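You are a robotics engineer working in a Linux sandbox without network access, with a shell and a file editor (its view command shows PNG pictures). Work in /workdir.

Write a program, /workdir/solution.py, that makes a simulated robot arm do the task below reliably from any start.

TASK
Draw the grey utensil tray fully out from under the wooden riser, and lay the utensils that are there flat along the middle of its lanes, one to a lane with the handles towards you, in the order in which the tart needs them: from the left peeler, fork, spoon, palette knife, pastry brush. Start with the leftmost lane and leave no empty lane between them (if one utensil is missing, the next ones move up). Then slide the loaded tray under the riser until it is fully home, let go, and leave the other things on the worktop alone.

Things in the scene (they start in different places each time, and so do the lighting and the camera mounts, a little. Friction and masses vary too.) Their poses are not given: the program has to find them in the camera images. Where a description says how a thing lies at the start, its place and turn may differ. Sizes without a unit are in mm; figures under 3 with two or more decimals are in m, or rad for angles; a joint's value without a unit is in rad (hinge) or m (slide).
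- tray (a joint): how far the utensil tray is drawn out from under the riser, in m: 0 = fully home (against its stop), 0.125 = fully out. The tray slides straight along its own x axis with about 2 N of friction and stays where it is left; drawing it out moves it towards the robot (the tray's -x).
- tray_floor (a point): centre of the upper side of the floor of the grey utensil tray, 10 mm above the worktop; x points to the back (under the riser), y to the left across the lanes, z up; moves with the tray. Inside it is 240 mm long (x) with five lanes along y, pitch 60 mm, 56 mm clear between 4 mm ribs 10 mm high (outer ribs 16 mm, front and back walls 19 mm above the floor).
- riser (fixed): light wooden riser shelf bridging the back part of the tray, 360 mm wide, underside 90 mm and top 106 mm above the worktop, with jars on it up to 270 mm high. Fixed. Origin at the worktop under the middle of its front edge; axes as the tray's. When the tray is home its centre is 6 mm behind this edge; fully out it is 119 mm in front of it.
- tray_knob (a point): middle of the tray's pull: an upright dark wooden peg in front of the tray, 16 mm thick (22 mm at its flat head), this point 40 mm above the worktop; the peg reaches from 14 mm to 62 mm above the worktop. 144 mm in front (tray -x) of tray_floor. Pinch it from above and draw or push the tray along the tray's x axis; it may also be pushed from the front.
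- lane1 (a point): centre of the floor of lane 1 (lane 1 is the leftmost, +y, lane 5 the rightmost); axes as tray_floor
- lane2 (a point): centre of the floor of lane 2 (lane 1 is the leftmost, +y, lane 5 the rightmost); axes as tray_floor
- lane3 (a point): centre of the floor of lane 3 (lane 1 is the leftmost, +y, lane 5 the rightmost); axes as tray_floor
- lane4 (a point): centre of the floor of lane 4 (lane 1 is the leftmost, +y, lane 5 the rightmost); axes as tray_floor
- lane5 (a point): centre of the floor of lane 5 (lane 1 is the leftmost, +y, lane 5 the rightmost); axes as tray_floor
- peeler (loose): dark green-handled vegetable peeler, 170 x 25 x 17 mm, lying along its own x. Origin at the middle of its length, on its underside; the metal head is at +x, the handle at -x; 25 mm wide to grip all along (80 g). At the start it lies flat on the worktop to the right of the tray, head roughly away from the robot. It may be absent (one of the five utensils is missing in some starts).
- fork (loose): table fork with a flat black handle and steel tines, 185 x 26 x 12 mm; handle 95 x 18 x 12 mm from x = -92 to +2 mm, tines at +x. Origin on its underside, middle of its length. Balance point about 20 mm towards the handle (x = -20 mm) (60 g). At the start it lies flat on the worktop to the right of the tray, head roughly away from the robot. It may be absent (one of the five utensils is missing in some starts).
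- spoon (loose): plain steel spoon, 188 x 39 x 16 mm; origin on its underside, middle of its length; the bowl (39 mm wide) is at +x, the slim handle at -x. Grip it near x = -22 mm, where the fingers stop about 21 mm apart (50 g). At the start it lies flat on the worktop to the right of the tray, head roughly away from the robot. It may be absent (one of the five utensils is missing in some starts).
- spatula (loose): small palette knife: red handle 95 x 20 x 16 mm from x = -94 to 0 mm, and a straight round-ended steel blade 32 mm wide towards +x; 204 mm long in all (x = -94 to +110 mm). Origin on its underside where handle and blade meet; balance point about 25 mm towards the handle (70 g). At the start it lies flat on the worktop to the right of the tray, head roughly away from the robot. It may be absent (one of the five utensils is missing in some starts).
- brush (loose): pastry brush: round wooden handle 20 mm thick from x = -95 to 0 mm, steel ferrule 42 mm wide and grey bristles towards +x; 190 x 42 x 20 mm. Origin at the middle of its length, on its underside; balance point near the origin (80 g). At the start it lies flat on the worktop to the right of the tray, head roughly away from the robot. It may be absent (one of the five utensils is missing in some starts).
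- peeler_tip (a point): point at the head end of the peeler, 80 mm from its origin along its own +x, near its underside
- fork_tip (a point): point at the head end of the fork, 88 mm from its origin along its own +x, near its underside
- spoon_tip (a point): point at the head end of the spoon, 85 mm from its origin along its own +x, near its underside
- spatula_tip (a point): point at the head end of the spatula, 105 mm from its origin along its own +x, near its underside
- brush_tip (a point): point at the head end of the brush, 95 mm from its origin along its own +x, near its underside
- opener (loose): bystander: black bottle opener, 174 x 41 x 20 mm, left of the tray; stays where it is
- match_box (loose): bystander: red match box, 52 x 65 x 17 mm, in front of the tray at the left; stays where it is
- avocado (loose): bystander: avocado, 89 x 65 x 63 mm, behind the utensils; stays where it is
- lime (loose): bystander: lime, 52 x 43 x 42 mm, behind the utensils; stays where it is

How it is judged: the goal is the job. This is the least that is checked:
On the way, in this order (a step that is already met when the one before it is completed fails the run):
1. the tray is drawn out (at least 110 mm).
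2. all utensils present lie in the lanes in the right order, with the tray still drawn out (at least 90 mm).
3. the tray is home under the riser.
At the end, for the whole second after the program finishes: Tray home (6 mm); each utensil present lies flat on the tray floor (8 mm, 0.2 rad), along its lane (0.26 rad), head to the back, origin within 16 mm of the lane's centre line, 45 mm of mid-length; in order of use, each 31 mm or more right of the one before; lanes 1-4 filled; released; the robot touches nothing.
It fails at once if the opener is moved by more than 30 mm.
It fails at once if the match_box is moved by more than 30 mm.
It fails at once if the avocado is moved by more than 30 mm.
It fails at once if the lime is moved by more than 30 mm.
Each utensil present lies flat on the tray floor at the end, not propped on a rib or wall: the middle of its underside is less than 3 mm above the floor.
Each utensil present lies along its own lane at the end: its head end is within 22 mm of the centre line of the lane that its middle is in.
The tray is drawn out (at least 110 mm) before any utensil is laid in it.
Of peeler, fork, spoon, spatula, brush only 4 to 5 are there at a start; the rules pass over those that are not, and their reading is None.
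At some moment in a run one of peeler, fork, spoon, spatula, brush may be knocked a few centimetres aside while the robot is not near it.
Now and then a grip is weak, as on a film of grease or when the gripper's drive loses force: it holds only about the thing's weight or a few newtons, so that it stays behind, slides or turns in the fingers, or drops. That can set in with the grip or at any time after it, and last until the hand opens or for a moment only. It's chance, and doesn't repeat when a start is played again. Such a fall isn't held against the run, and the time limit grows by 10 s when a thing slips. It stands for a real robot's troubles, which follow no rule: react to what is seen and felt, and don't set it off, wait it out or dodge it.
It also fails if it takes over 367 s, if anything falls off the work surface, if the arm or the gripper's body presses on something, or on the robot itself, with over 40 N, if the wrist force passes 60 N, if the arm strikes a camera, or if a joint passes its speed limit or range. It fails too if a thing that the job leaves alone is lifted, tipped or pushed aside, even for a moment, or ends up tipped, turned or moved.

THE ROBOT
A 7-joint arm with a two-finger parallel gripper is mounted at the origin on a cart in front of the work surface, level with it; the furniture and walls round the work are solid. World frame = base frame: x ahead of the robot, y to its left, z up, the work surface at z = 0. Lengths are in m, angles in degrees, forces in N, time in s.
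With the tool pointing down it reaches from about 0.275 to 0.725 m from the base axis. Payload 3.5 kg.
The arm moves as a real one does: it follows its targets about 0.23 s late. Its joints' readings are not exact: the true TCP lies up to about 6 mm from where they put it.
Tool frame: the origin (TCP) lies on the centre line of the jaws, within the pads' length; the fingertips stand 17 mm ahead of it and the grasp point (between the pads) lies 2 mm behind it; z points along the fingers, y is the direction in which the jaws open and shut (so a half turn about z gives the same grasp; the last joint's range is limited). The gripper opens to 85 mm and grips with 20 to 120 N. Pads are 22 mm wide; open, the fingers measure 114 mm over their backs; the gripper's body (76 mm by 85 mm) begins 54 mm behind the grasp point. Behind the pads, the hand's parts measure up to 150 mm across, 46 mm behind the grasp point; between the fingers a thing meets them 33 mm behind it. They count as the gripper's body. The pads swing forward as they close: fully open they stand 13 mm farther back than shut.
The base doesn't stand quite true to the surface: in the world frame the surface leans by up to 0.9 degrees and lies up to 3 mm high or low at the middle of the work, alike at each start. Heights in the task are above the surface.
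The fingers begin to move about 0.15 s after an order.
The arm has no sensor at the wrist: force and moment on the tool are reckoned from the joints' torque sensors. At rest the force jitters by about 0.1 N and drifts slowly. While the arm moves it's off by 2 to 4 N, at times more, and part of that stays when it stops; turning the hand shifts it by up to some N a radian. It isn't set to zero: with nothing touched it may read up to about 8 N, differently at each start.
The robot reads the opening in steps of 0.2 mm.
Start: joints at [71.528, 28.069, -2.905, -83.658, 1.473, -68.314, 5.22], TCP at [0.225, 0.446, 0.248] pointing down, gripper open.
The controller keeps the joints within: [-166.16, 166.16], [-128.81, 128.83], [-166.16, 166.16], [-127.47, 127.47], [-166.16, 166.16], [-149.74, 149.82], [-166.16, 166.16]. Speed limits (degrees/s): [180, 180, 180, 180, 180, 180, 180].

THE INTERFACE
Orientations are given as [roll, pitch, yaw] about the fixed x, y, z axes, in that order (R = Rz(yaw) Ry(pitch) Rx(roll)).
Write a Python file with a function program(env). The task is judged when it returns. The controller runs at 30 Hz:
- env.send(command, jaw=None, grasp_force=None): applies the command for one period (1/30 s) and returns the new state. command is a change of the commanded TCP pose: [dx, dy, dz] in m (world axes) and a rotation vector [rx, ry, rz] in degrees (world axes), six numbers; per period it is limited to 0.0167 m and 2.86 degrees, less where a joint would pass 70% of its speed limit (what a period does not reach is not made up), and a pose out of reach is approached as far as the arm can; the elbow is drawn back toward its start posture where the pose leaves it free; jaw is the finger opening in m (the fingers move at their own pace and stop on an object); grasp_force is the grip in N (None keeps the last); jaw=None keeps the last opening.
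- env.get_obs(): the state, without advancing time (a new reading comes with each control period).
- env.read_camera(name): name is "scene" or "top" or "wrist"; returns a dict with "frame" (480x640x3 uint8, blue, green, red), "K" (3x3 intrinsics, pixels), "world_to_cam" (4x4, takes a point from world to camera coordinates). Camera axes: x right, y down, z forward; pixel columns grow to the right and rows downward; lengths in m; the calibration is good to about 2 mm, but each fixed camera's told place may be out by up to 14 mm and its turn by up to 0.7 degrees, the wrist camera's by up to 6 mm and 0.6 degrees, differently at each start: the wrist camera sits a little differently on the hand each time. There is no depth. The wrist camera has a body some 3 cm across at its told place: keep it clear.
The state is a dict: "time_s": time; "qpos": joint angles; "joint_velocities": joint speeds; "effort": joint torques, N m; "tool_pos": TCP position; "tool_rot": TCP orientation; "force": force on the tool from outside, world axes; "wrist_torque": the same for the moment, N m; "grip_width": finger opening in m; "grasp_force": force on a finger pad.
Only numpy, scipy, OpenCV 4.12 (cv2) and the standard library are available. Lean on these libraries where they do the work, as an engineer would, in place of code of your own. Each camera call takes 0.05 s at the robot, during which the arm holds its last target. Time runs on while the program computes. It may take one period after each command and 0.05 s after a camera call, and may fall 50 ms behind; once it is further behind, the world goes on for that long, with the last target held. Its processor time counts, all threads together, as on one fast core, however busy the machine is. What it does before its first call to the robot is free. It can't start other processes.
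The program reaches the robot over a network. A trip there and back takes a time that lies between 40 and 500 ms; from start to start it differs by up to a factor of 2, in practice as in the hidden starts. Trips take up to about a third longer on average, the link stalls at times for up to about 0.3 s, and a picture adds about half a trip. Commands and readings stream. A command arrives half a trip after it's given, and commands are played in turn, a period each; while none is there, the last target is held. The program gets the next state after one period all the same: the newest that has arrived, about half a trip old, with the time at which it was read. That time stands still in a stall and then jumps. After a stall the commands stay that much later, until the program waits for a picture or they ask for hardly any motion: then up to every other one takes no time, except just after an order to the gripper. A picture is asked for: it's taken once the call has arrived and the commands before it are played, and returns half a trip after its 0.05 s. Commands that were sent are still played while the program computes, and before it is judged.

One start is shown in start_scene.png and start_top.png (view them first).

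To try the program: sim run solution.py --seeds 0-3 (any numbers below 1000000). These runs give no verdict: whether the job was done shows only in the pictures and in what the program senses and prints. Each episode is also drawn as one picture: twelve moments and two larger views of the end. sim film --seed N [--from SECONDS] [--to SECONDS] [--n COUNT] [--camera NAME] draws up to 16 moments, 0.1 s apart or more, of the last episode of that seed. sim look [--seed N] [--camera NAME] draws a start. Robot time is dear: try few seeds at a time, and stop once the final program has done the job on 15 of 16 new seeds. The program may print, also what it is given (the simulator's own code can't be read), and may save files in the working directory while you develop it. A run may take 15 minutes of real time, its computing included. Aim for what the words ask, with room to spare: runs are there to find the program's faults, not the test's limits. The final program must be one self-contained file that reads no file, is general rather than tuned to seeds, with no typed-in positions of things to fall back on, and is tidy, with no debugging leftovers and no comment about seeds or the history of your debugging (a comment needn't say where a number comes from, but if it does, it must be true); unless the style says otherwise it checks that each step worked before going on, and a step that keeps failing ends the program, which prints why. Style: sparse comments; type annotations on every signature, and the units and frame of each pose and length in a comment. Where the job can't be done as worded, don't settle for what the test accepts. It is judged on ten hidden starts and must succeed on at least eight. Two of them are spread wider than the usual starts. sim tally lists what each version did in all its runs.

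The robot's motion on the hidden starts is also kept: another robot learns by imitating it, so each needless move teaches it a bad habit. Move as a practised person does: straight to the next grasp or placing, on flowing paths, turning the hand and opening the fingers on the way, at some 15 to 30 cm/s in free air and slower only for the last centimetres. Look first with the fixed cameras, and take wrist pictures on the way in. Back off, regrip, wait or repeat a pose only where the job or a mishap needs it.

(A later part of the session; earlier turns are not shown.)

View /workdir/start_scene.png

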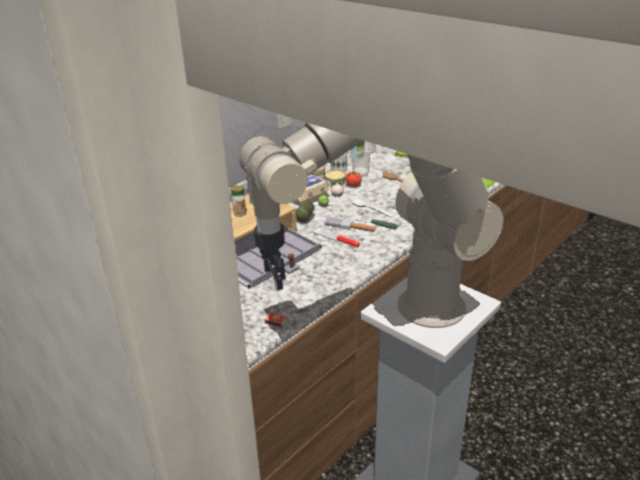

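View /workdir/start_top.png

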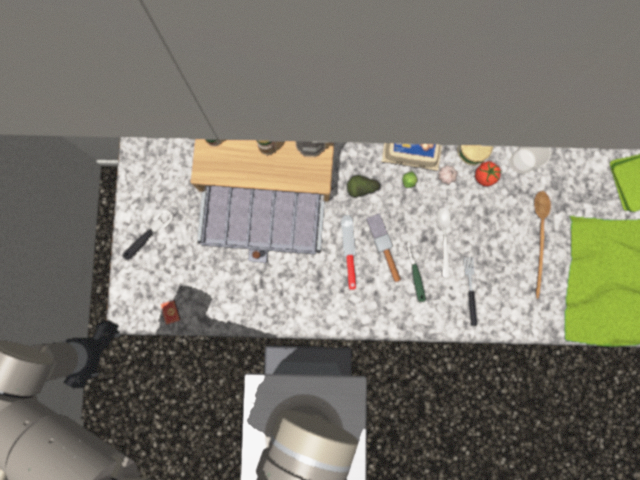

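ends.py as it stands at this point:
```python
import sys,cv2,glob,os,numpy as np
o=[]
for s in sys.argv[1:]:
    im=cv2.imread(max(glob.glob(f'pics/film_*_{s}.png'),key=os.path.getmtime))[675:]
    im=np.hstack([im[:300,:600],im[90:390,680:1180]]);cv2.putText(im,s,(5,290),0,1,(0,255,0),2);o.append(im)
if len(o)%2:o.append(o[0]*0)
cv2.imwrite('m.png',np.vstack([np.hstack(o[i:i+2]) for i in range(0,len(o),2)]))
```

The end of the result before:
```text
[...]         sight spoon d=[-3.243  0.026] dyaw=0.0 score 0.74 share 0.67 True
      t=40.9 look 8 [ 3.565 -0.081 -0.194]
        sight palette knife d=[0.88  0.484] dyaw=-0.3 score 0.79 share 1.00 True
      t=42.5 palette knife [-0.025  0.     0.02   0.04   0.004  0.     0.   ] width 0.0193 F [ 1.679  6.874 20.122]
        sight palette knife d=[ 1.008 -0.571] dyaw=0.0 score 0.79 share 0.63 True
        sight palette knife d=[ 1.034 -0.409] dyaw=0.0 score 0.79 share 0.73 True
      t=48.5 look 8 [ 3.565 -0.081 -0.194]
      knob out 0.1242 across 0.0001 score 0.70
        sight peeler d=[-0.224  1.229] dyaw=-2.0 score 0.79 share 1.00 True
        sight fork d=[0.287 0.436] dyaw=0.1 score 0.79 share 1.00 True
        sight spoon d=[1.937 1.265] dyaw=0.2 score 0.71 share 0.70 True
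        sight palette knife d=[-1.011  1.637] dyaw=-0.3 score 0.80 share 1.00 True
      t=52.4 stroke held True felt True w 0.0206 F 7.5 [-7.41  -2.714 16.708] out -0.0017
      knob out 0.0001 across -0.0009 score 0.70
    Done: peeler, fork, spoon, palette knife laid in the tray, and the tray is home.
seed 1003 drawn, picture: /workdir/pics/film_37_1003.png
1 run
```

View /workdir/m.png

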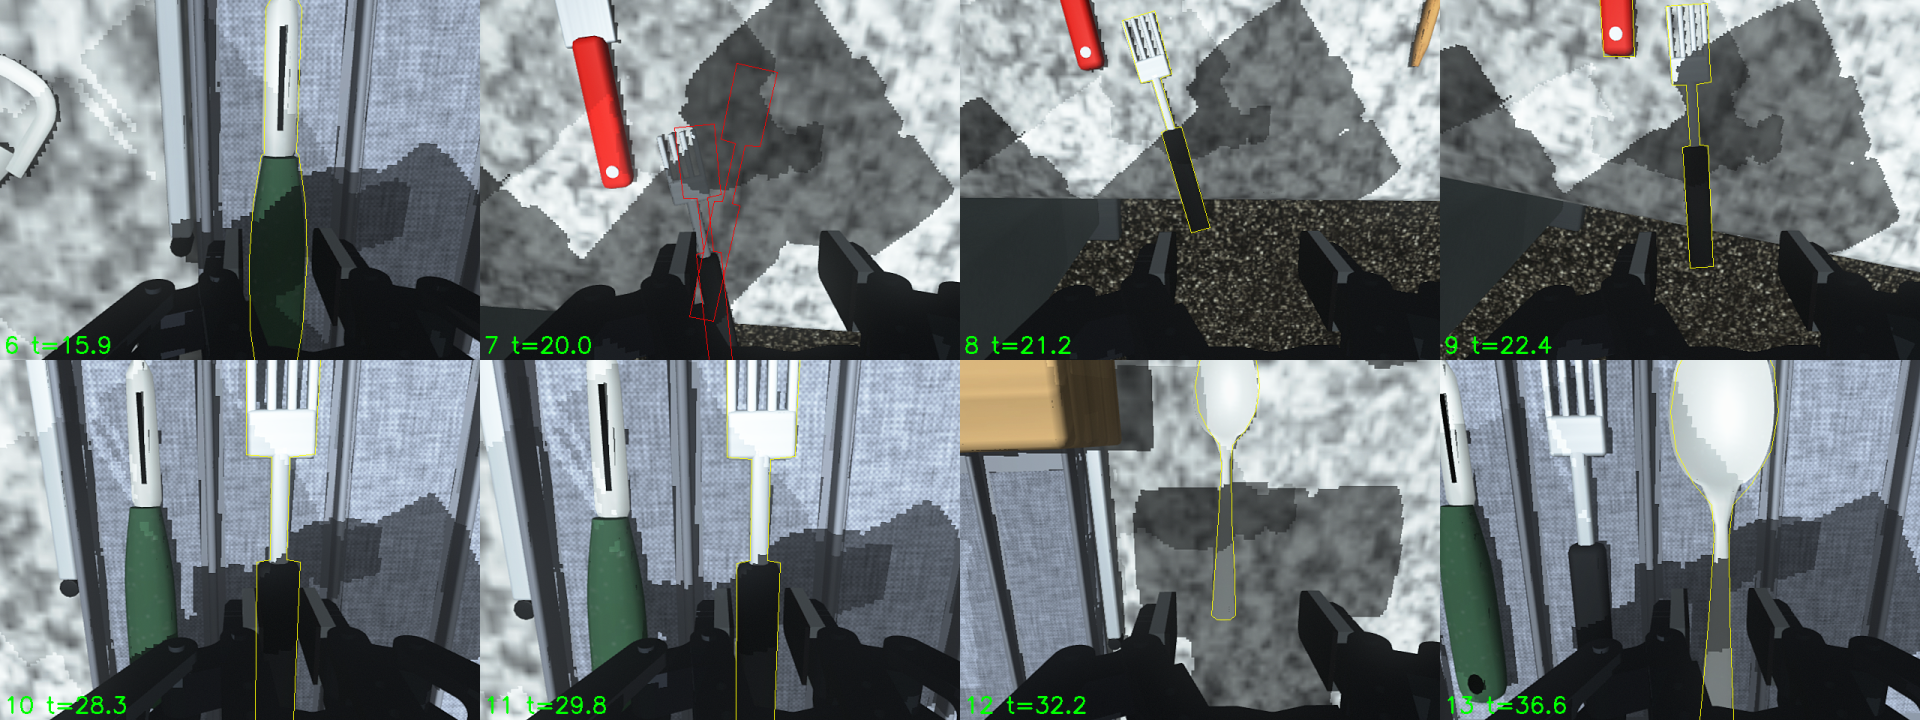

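```bash
cd /workdir && cat part1.py part2.py part3.py | grep -v '# DEV' > solution.py; awk 'length>120{print FNR": "length}' solution.py; sim run solution.py --seeds 2000-2003 | grep -v drawn; python3 ends.py 2000 2001 2002 2003
```

View /workdir/m.png

```text
seed 2000: ran (56.81 s, 1.41 s of it while the program computed)
  peaks (forces smoothed over 0.04 s; joint_speed as a share of its limit): {'wrist_N': 24.8, 'joint_speed': 0.23}
  printed:
    Done: peeler, fork, spoon, brush laid in the tray, and the tray is home.
seed 2001: ran (66.2 s, 1.69 s of it while the program computed)
  peaks (forces smoothed over 0.04 s; joint_speed as a share of its limit): {'wrist_N': 25.64, 'joint_speed': 0.22}
  printed:
    The peeler did not arrive as it should; looking for it again.
    Done: peeler, fork, spoon, palette knife, brush laid in the tray, and the tray is home.
seed 2002: ran (56.15 s, 1.4 s of it while the program computed)
  peaks (forces smoothed over 0.04 s; joint_speed as a share of its limit): {'wrist_N': 23.64, 'joint_speed': 0.23}
  printed:
    Done: fork, spoon, palette knife, brush laid in the tray, and the tray is home.
seed 2003: ran (63.98 s, 1.45 s of it while the program computed)
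  peaks (forces smoothed over 0.04 s; joint_speed as a share of its limit): {'wrist_N': 27.05, 'joint_speed': 0.24}
  printed:
    Done: peeler, fork, spoon, palette knife, brush laid in the tray, and the tray is home.
4 run
```

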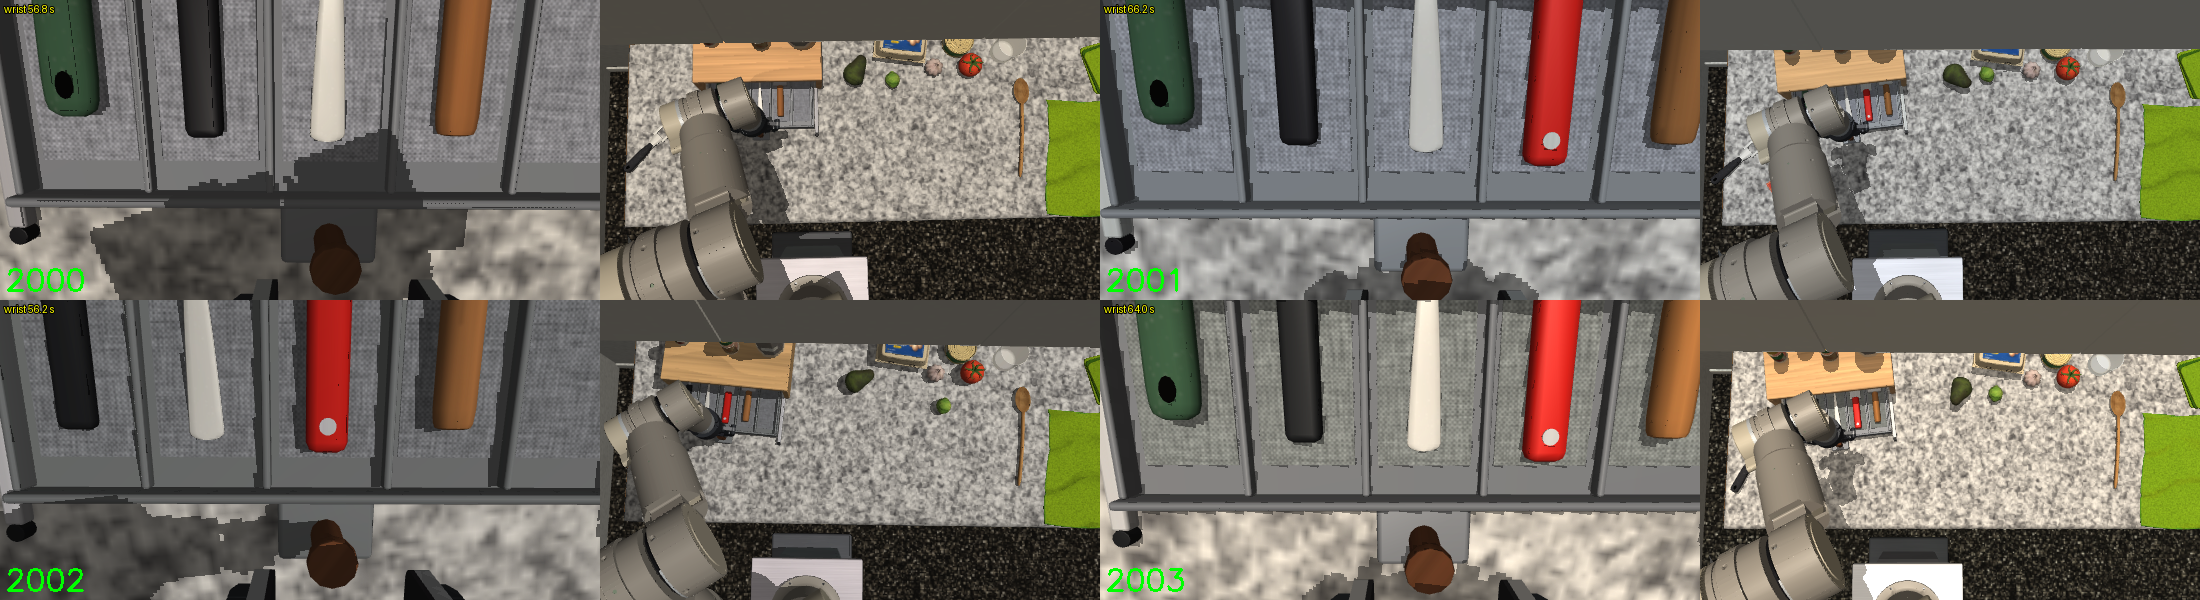

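```bash
cd /workdir && sim run solution.py --seeds 2004-2007 | grep -v drawn; python3 ends.py 2004 2005 2006 2007
```

View /workdir/m.png

```text
seed 2004: ran (64.99 s, 1.16 s of it while the program computed)
  peaks (forces smoothed over 0.04 s; joint_speed as a share of its limit): {'wrist_N': 25.19, 'joint_speed': 0.23}
  printed:
    Not lying right: peeler
    The grip on the peeler faltered; setting it down by feel.
    Done: peeler, fork, spoon, brush laid in the tray, and the tray is home.
seed 2005: ran (65.67 s, 1.0 s of it while the program computed)
  peaks (forces smoothed over 0.04 s; joint_speed as a share of its limit): {'wrist_N': 37.07, 'joint_speed': 0.25}
  printed:
    The grip on the brush faltered; setting it down by feel.
    Not lying right: peeler
    Done: peeler, fork, palette knife, brush laid in the tray, and the tray is home.
seed 2006: ran (72.68 s, 1.44 s of it while the program computed)
  peaks (forces smoothed over 0.04 s; joint_speed as a share of its limit): {'wrist_N': 28.84, 'joint_speed': 0.21}
  printed:
    Not lying right: spoon
    Done: peeler, fork, spoon, palette knife, brush laid in the tray, and the tray is home.
seed 2007: ran (68.94 s, 1.36 s of it while the program computed)
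  peaks (forces smoothed over 0.04 s; joint_speed as a share of its limit): {'wrist_N': 25.16, 'joint_speed': 0.23}
  printed:
    The grip on the palette knife faltered; setting it down by feel.
    Not lying right: fork
    Done: peeler, fork, spoon, palette knife laid in the tray, and the tray is home.
4 run
```

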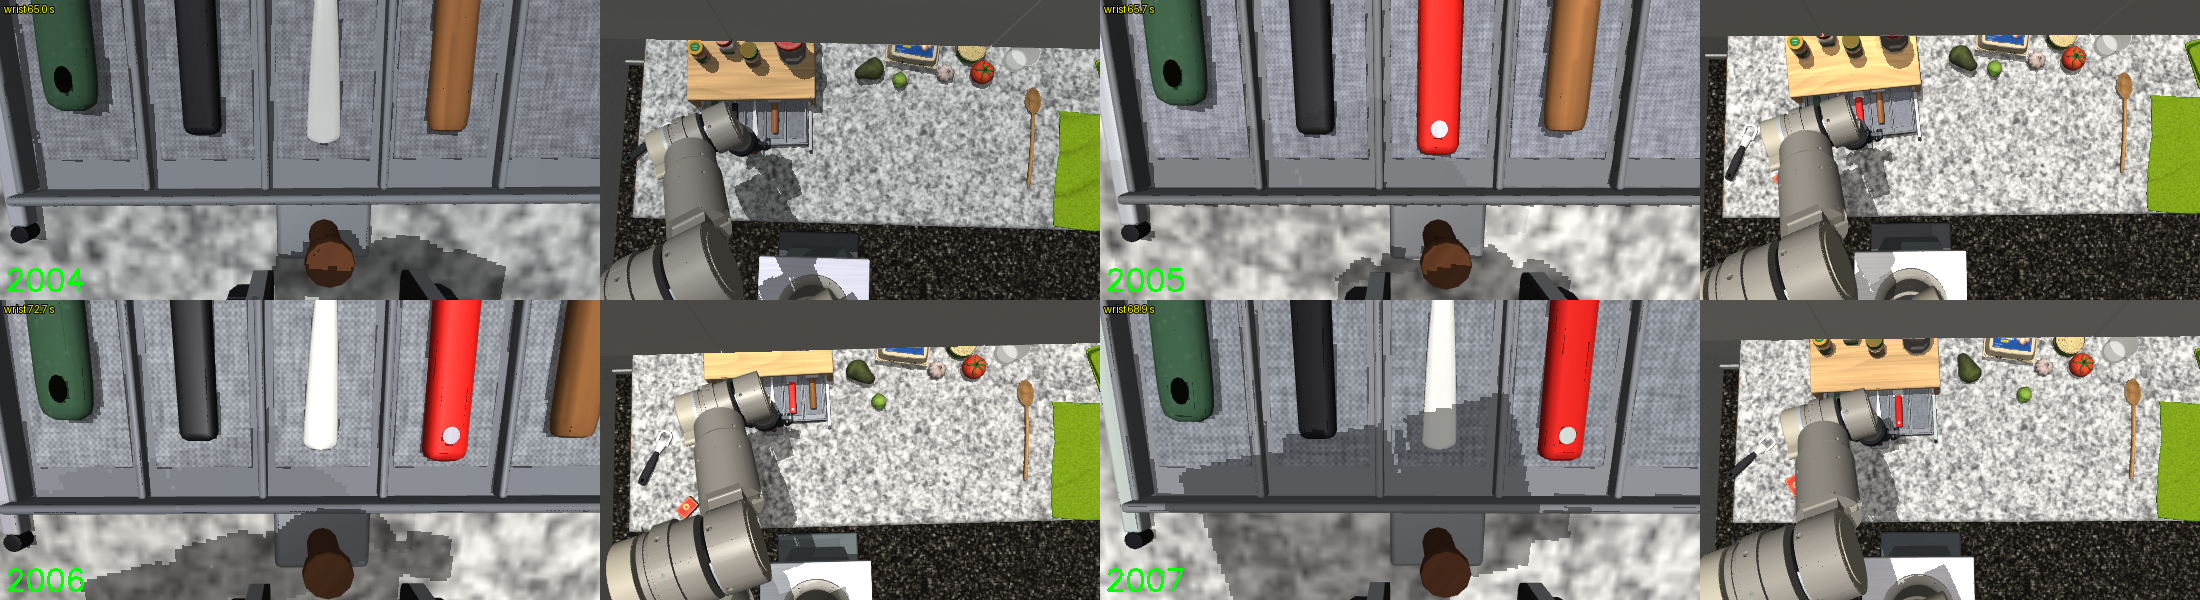

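```bash
cd /workdir && for a in "2004 44 54" "2005 46 56" "2006 52 62" "2007 49 59"; do set -- $a; sim film --seed $1 --from $2 --to $3 --n 8 --camera wrist; done; python3 - <<'E'
import cv2,glob,os,numpy as np
o=[cv2.imread(max(glob.glob(f'pics/part_*_{s}.png'),key=os.path.getmtime)) for s in range(2004,2008)]
cv2.imwrite('m.png',np.vstack([np.hstack(o[:2]),np.hstack(o[2:])]))
E
```

View /workdir/m.png

```text
picture: /workdir/pics/part_4_2004.png
picture: /workdir/pics/part_5_2005.png
picture: /workdir/pics/part_6_2006.png
picture: /workdir/pics/part_7_2007.png
```

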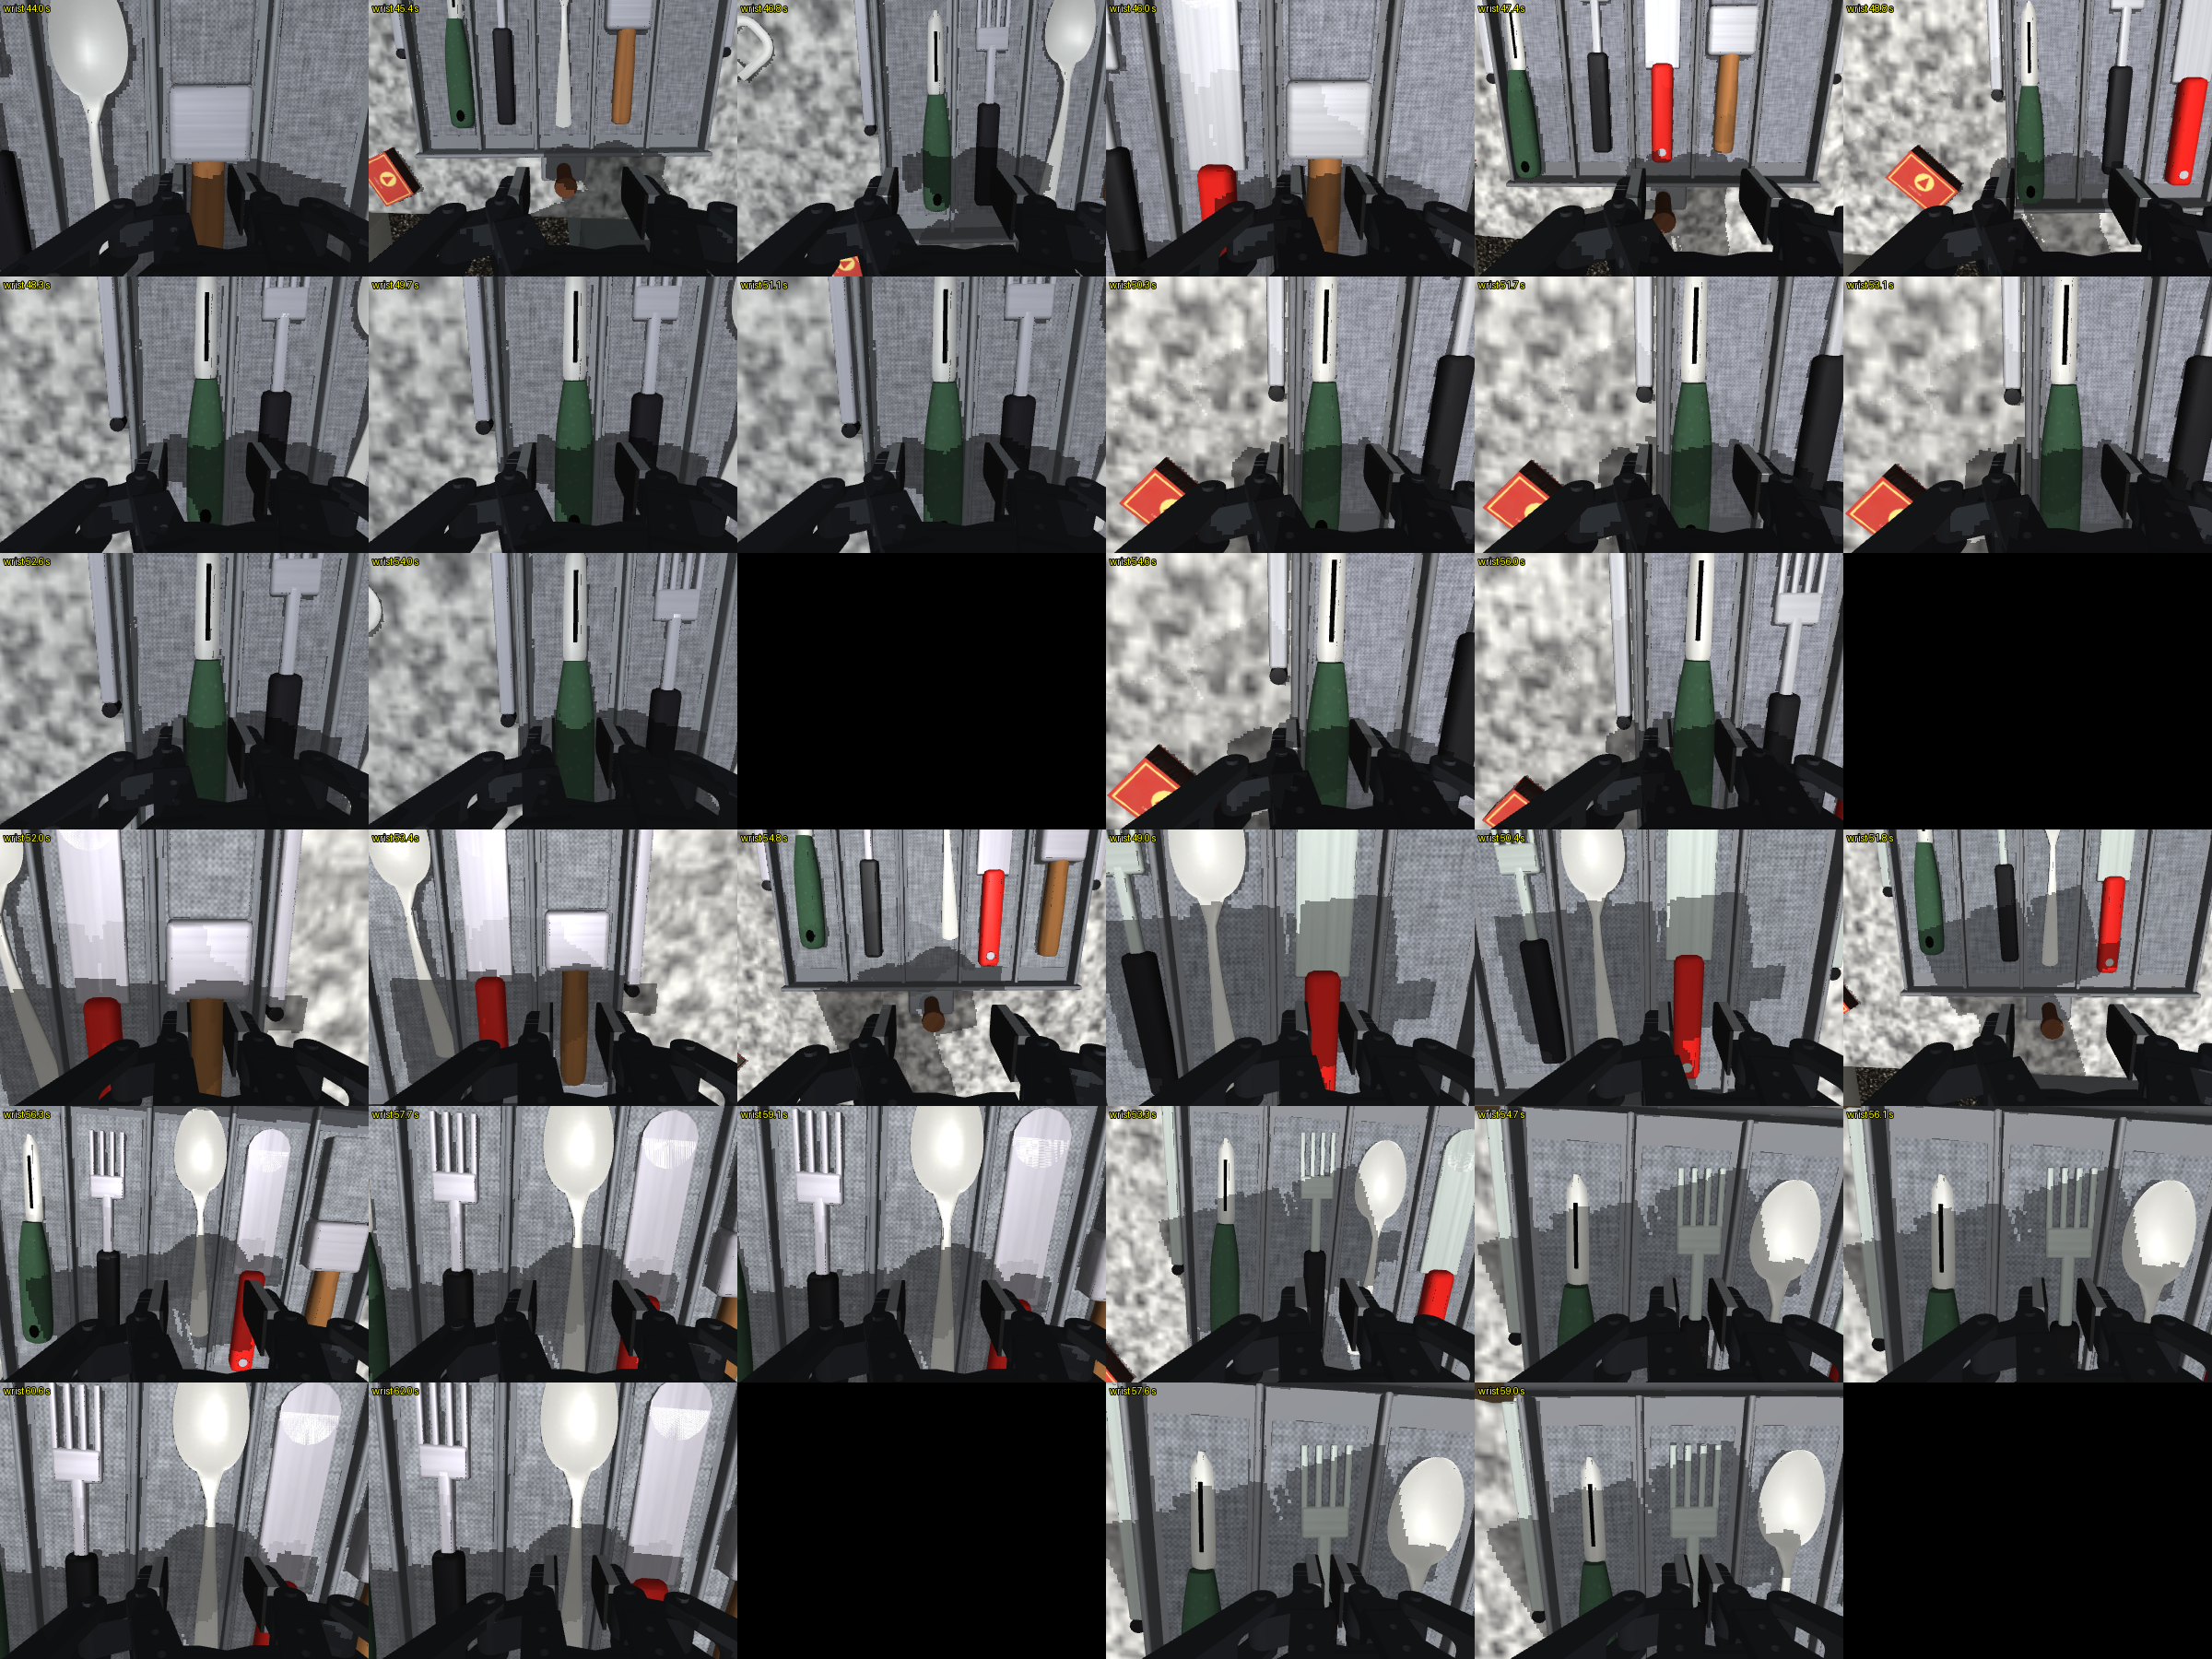

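```bash
cd /workdir && sim run solution.py --seeds 2008-2011 | grep -v drawn; python3 ends.py 2008 2009 2010 2011
```

View /workdir/m.png

```text
seed 2008: ran (76.31 s, 1.08 s of it while the program computed)
  peaks (forces smoothed over 0.04 s; joint_speed as a share of its limit): {'wrist_N': 37.39, 'joint_speed': 0.24}
  printed:
    Not lying right: peeler
    Done: peeler, fork, spoon, palette knife, brush laid in the tray, and the tray is home.
seed 2009: ran (54.43 s, 1.16 s of it while the program computed)
  peaks (forces smoothed over 0.04 s; joint_speed as a share of its limit): {'wrist_N': 25.26, 'joint_speed': 0.28}
  printed:
    Done: peeler, spoon, palette knife, brush laid in the tray, and the tray is home.
seed 2010: ran (77.83 s, 1.26 s of it while the program computed)
  peaks (forces smoothed over 0.04 s; joint_speed as a share of its limit): {'wrist_N': 25.26, 'joint_speed': 0.23}
  printed:
    Not lying right: peeler
    Done: peeler, fork, spoon, palette knife, brush laid in the tray, and the tray is home.
seed 2011: ran (53.76 s, 0.93 s of it while the program computed)
  peaks (forces smoothed over 0.04 s; joint_speed as a share of its limit): {'wrist_N': 26.7, 'joint_speed': 0.26}
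  printed:
    Done: fork, spoon, palette knife, brush laid in the tray, and the tray is home.
4 run
```

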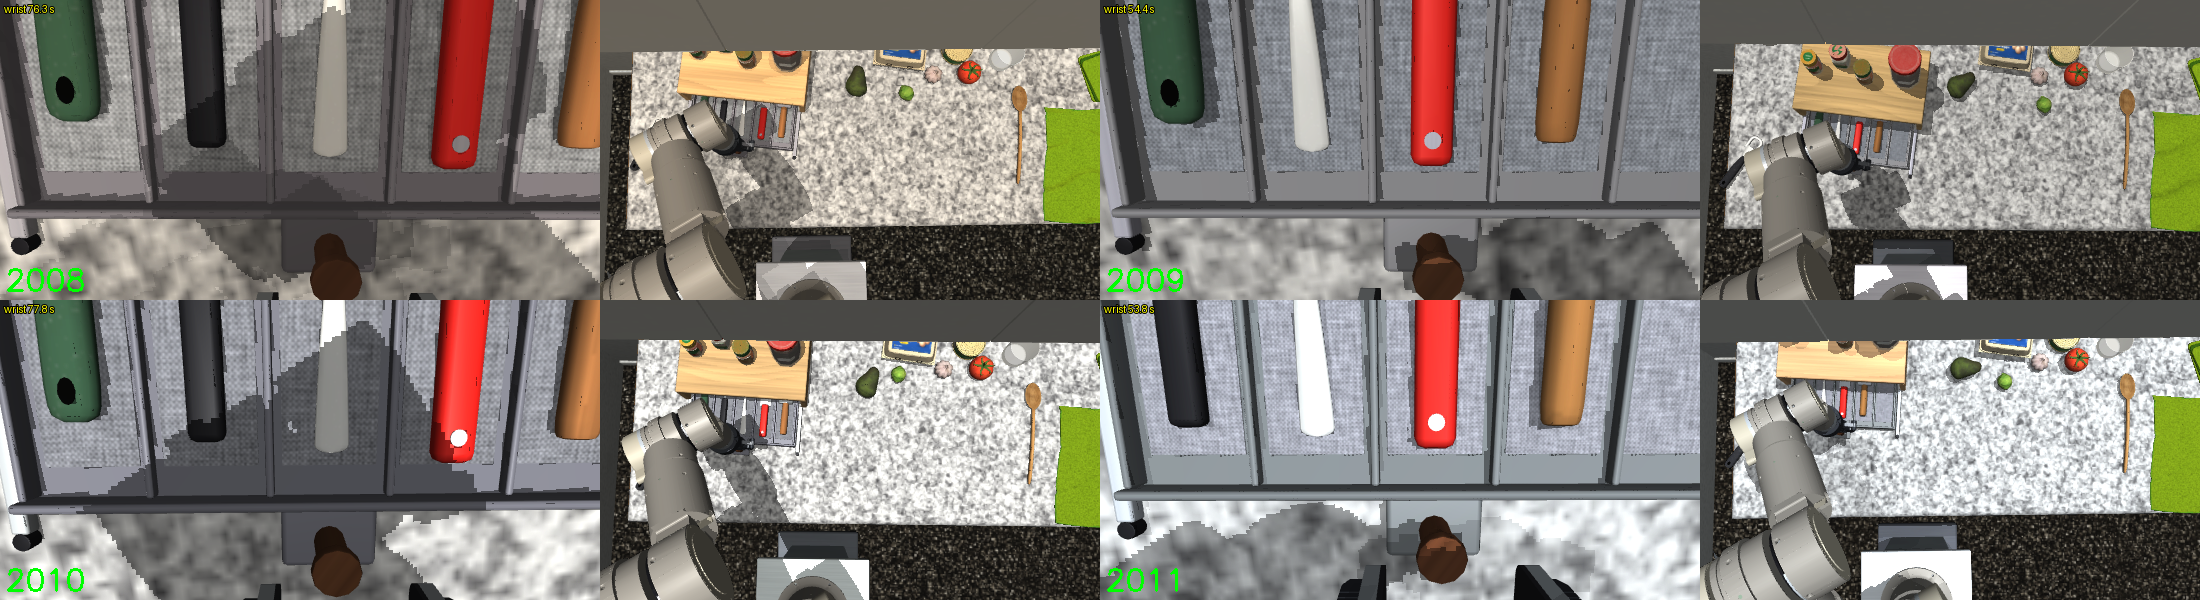

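```bash
cd /workdir && sim run solution.py --seeds 2012-2015 | grep -v drawn; python3 ends.py 2012 2013 2014 2015; sim tally
```

View /workdir/m.png

```text
seed 2012: ran (54.16 s, 1.04 s of it while the program computed)
  peaks (forces smoothed over 0.04 s; joint_speed as a share of its limit): {'wrist_N': 26.32, 'joint_speed': 0.25}
  printed:
    The grip on the peeler faltered; setting it down by feel.
    Done: peeler, fork, spoon, palette knife laid in the tray, and the tray is home.
seed 2013: ran (52.98 s, 1.02 s of it while the program computed)
  peaks (forces smoothed over 0.04 s; joint_speed as a share of its limit): {'wrist_N': 22.08, 'joint_speed': 0.21}
  printed:
    Done: peeler, fork, spoon, palette knife laid in the tray, and the tray is home.
seed 2014: ran (77.19 s, 1.23 s of it while the program computed)
  peaks (forces smoothed over 0.04 s; joint_speed as a share of its limit): {'wrist_N': 29.82, 'joint_speed': 0.26}
  printed:
    The grip on the brush faltered; setting it down by feel.
    Not lying right: palette knife
    Done: peeler, fork, spoon, palette knife, brush laid in the tray, and the tray is home.
seed 2015: ran (54.82 s, 0.88 s of it while the program computed)
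  peaks (forces smoothed over 0.04 s; joint_speed as a share of its limit): {'wrist_N': 30.46, 'joint_speed': 0.26}
  printed:
    Done: fork, spoon, palette knife, brush laid in the tray, and the tray is home.
4 run
versions 1-4: 6 runs
version 5, dev2.py: 2 runs, on seeds 3-4; peak wrist force 35 N, highest fall 0 mm, largest shift of a thing to be left alone 0 mm
version 6, probe2.py: 1 runs, on seeds 2; peak wrist force 1 N, highest fall 0 mm, largest shift of a thing to be left alone 0 mm
version 7, dev.py: 2 runs, on seeds 2-3; peak wrist force 41 N, highest fall 0 mm, largest shift of a thing to be left alone 0 mm
version 8, dev.py: 4 runs, on seeds 0,12,20,24; peak wrist force 61 N, highest fall 3 mm, largest shift of a thing to be left alone 0 mm
version 9, dev.py: 4 runs, on seeds 15,20,24,40; peak wrist force 39 N, highest fall 0 mm, largest shift of a thing to be left alone 0 mm
version 10, dev2.py: 3 runs, on seeds 100-102; peak wrist force 62 N, highest fall 57 mm, largest shift of a thing to be left alone 0 mm
version 11, dev2.py: 4 runs, on seeds 102-105; peak wrist force 61 N, highest fall 59 mm, largest shift of a thing to be left alone 0 mm
version 12, dev2.py: 4 runs, on seeds 103-106; peak wrist force 26 N, highest fall 42 mm, largest shift of a thing to be left alone 0 mm
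version 13, dev2.py: 2 runs, on seeds 22,76; peak wrist force 60 N, highest fall 0 mm, largest shift of a thing to be left alone 0 mm
version 14, solution.py: 4 runs, on seeds 1000-1003; peak wrist force 34 N, highest fall 8 mm, largest shift of a thing to be left alone 0 mm
version 15, dev.py: 1 runs, on seeds 1003; peak wrist force 27 N, highest fall 0 mm, largest shift of a thing to be left alone 0 mm
version 16, solution.py as it stands: 16 runs, on seeds 2000-2015; peak wrist force 37 N, highest fall 0 mm, largest shift of a thing to be left alone 0 mm
```

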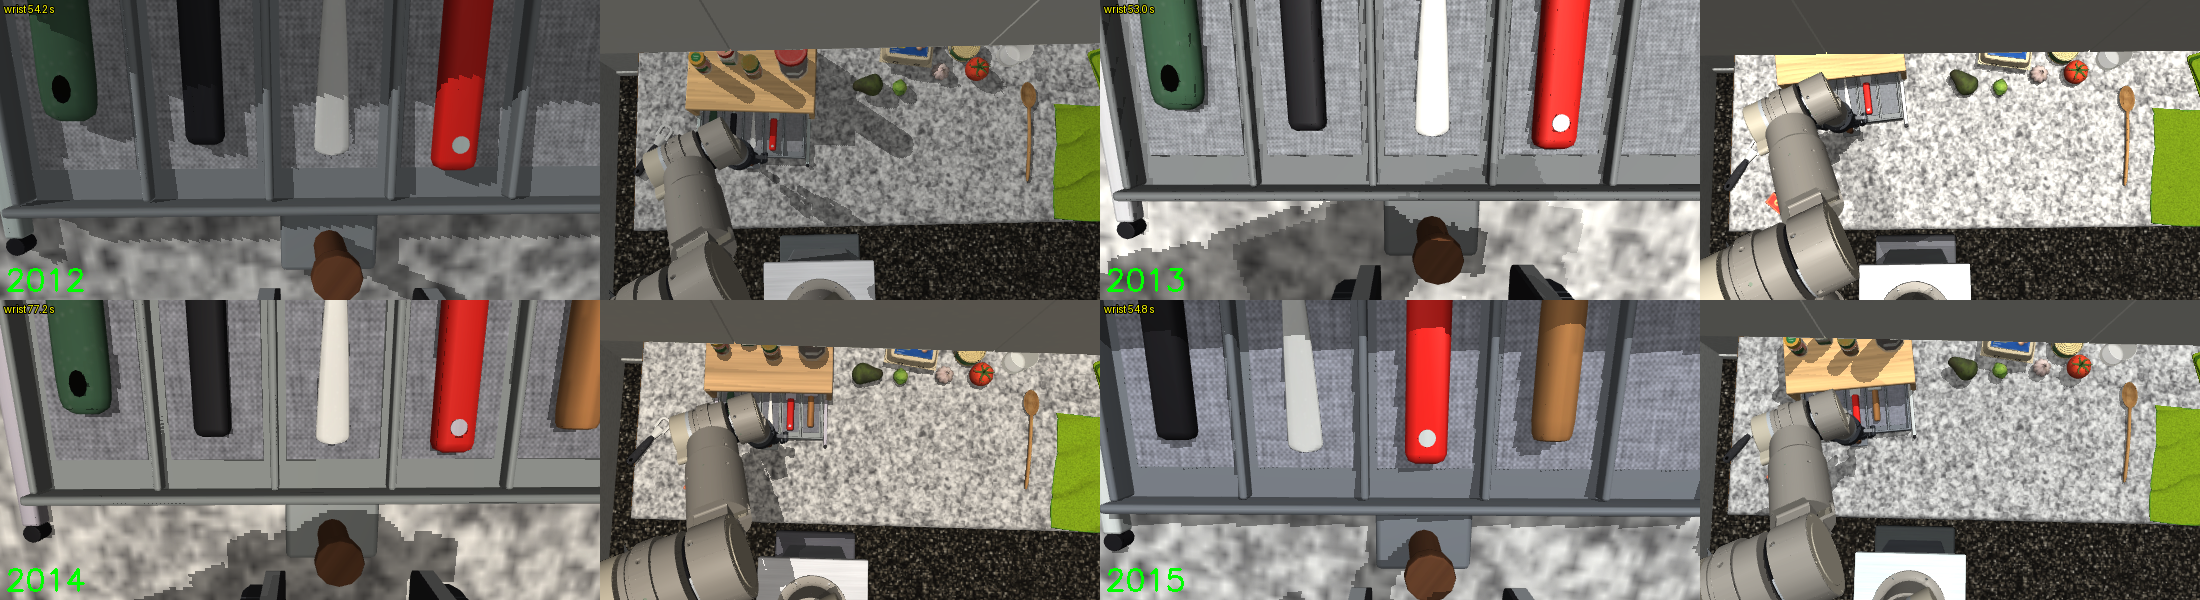

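```bash
cd /workdir && grep -nEi 'seed|DEV\b|open\(|pickle|imwrite|\.notes|\.pics' solution.py; grep -n '^import\|^from' solution.py; grep -c 'print(' solution.py; wc -l solution.py
```

```text
7:from __future__ import annotations
9:from collections import Counter
10:from dataclasses import dataclass
11:from typing import Any, Callable, Optional, Sequence
13:import cv2
14:import numpy as np
15:from scipy.optimize import least_squares, minimize
16:from scipy.spatial.transform import Rotation
8
1144 solution.py
```

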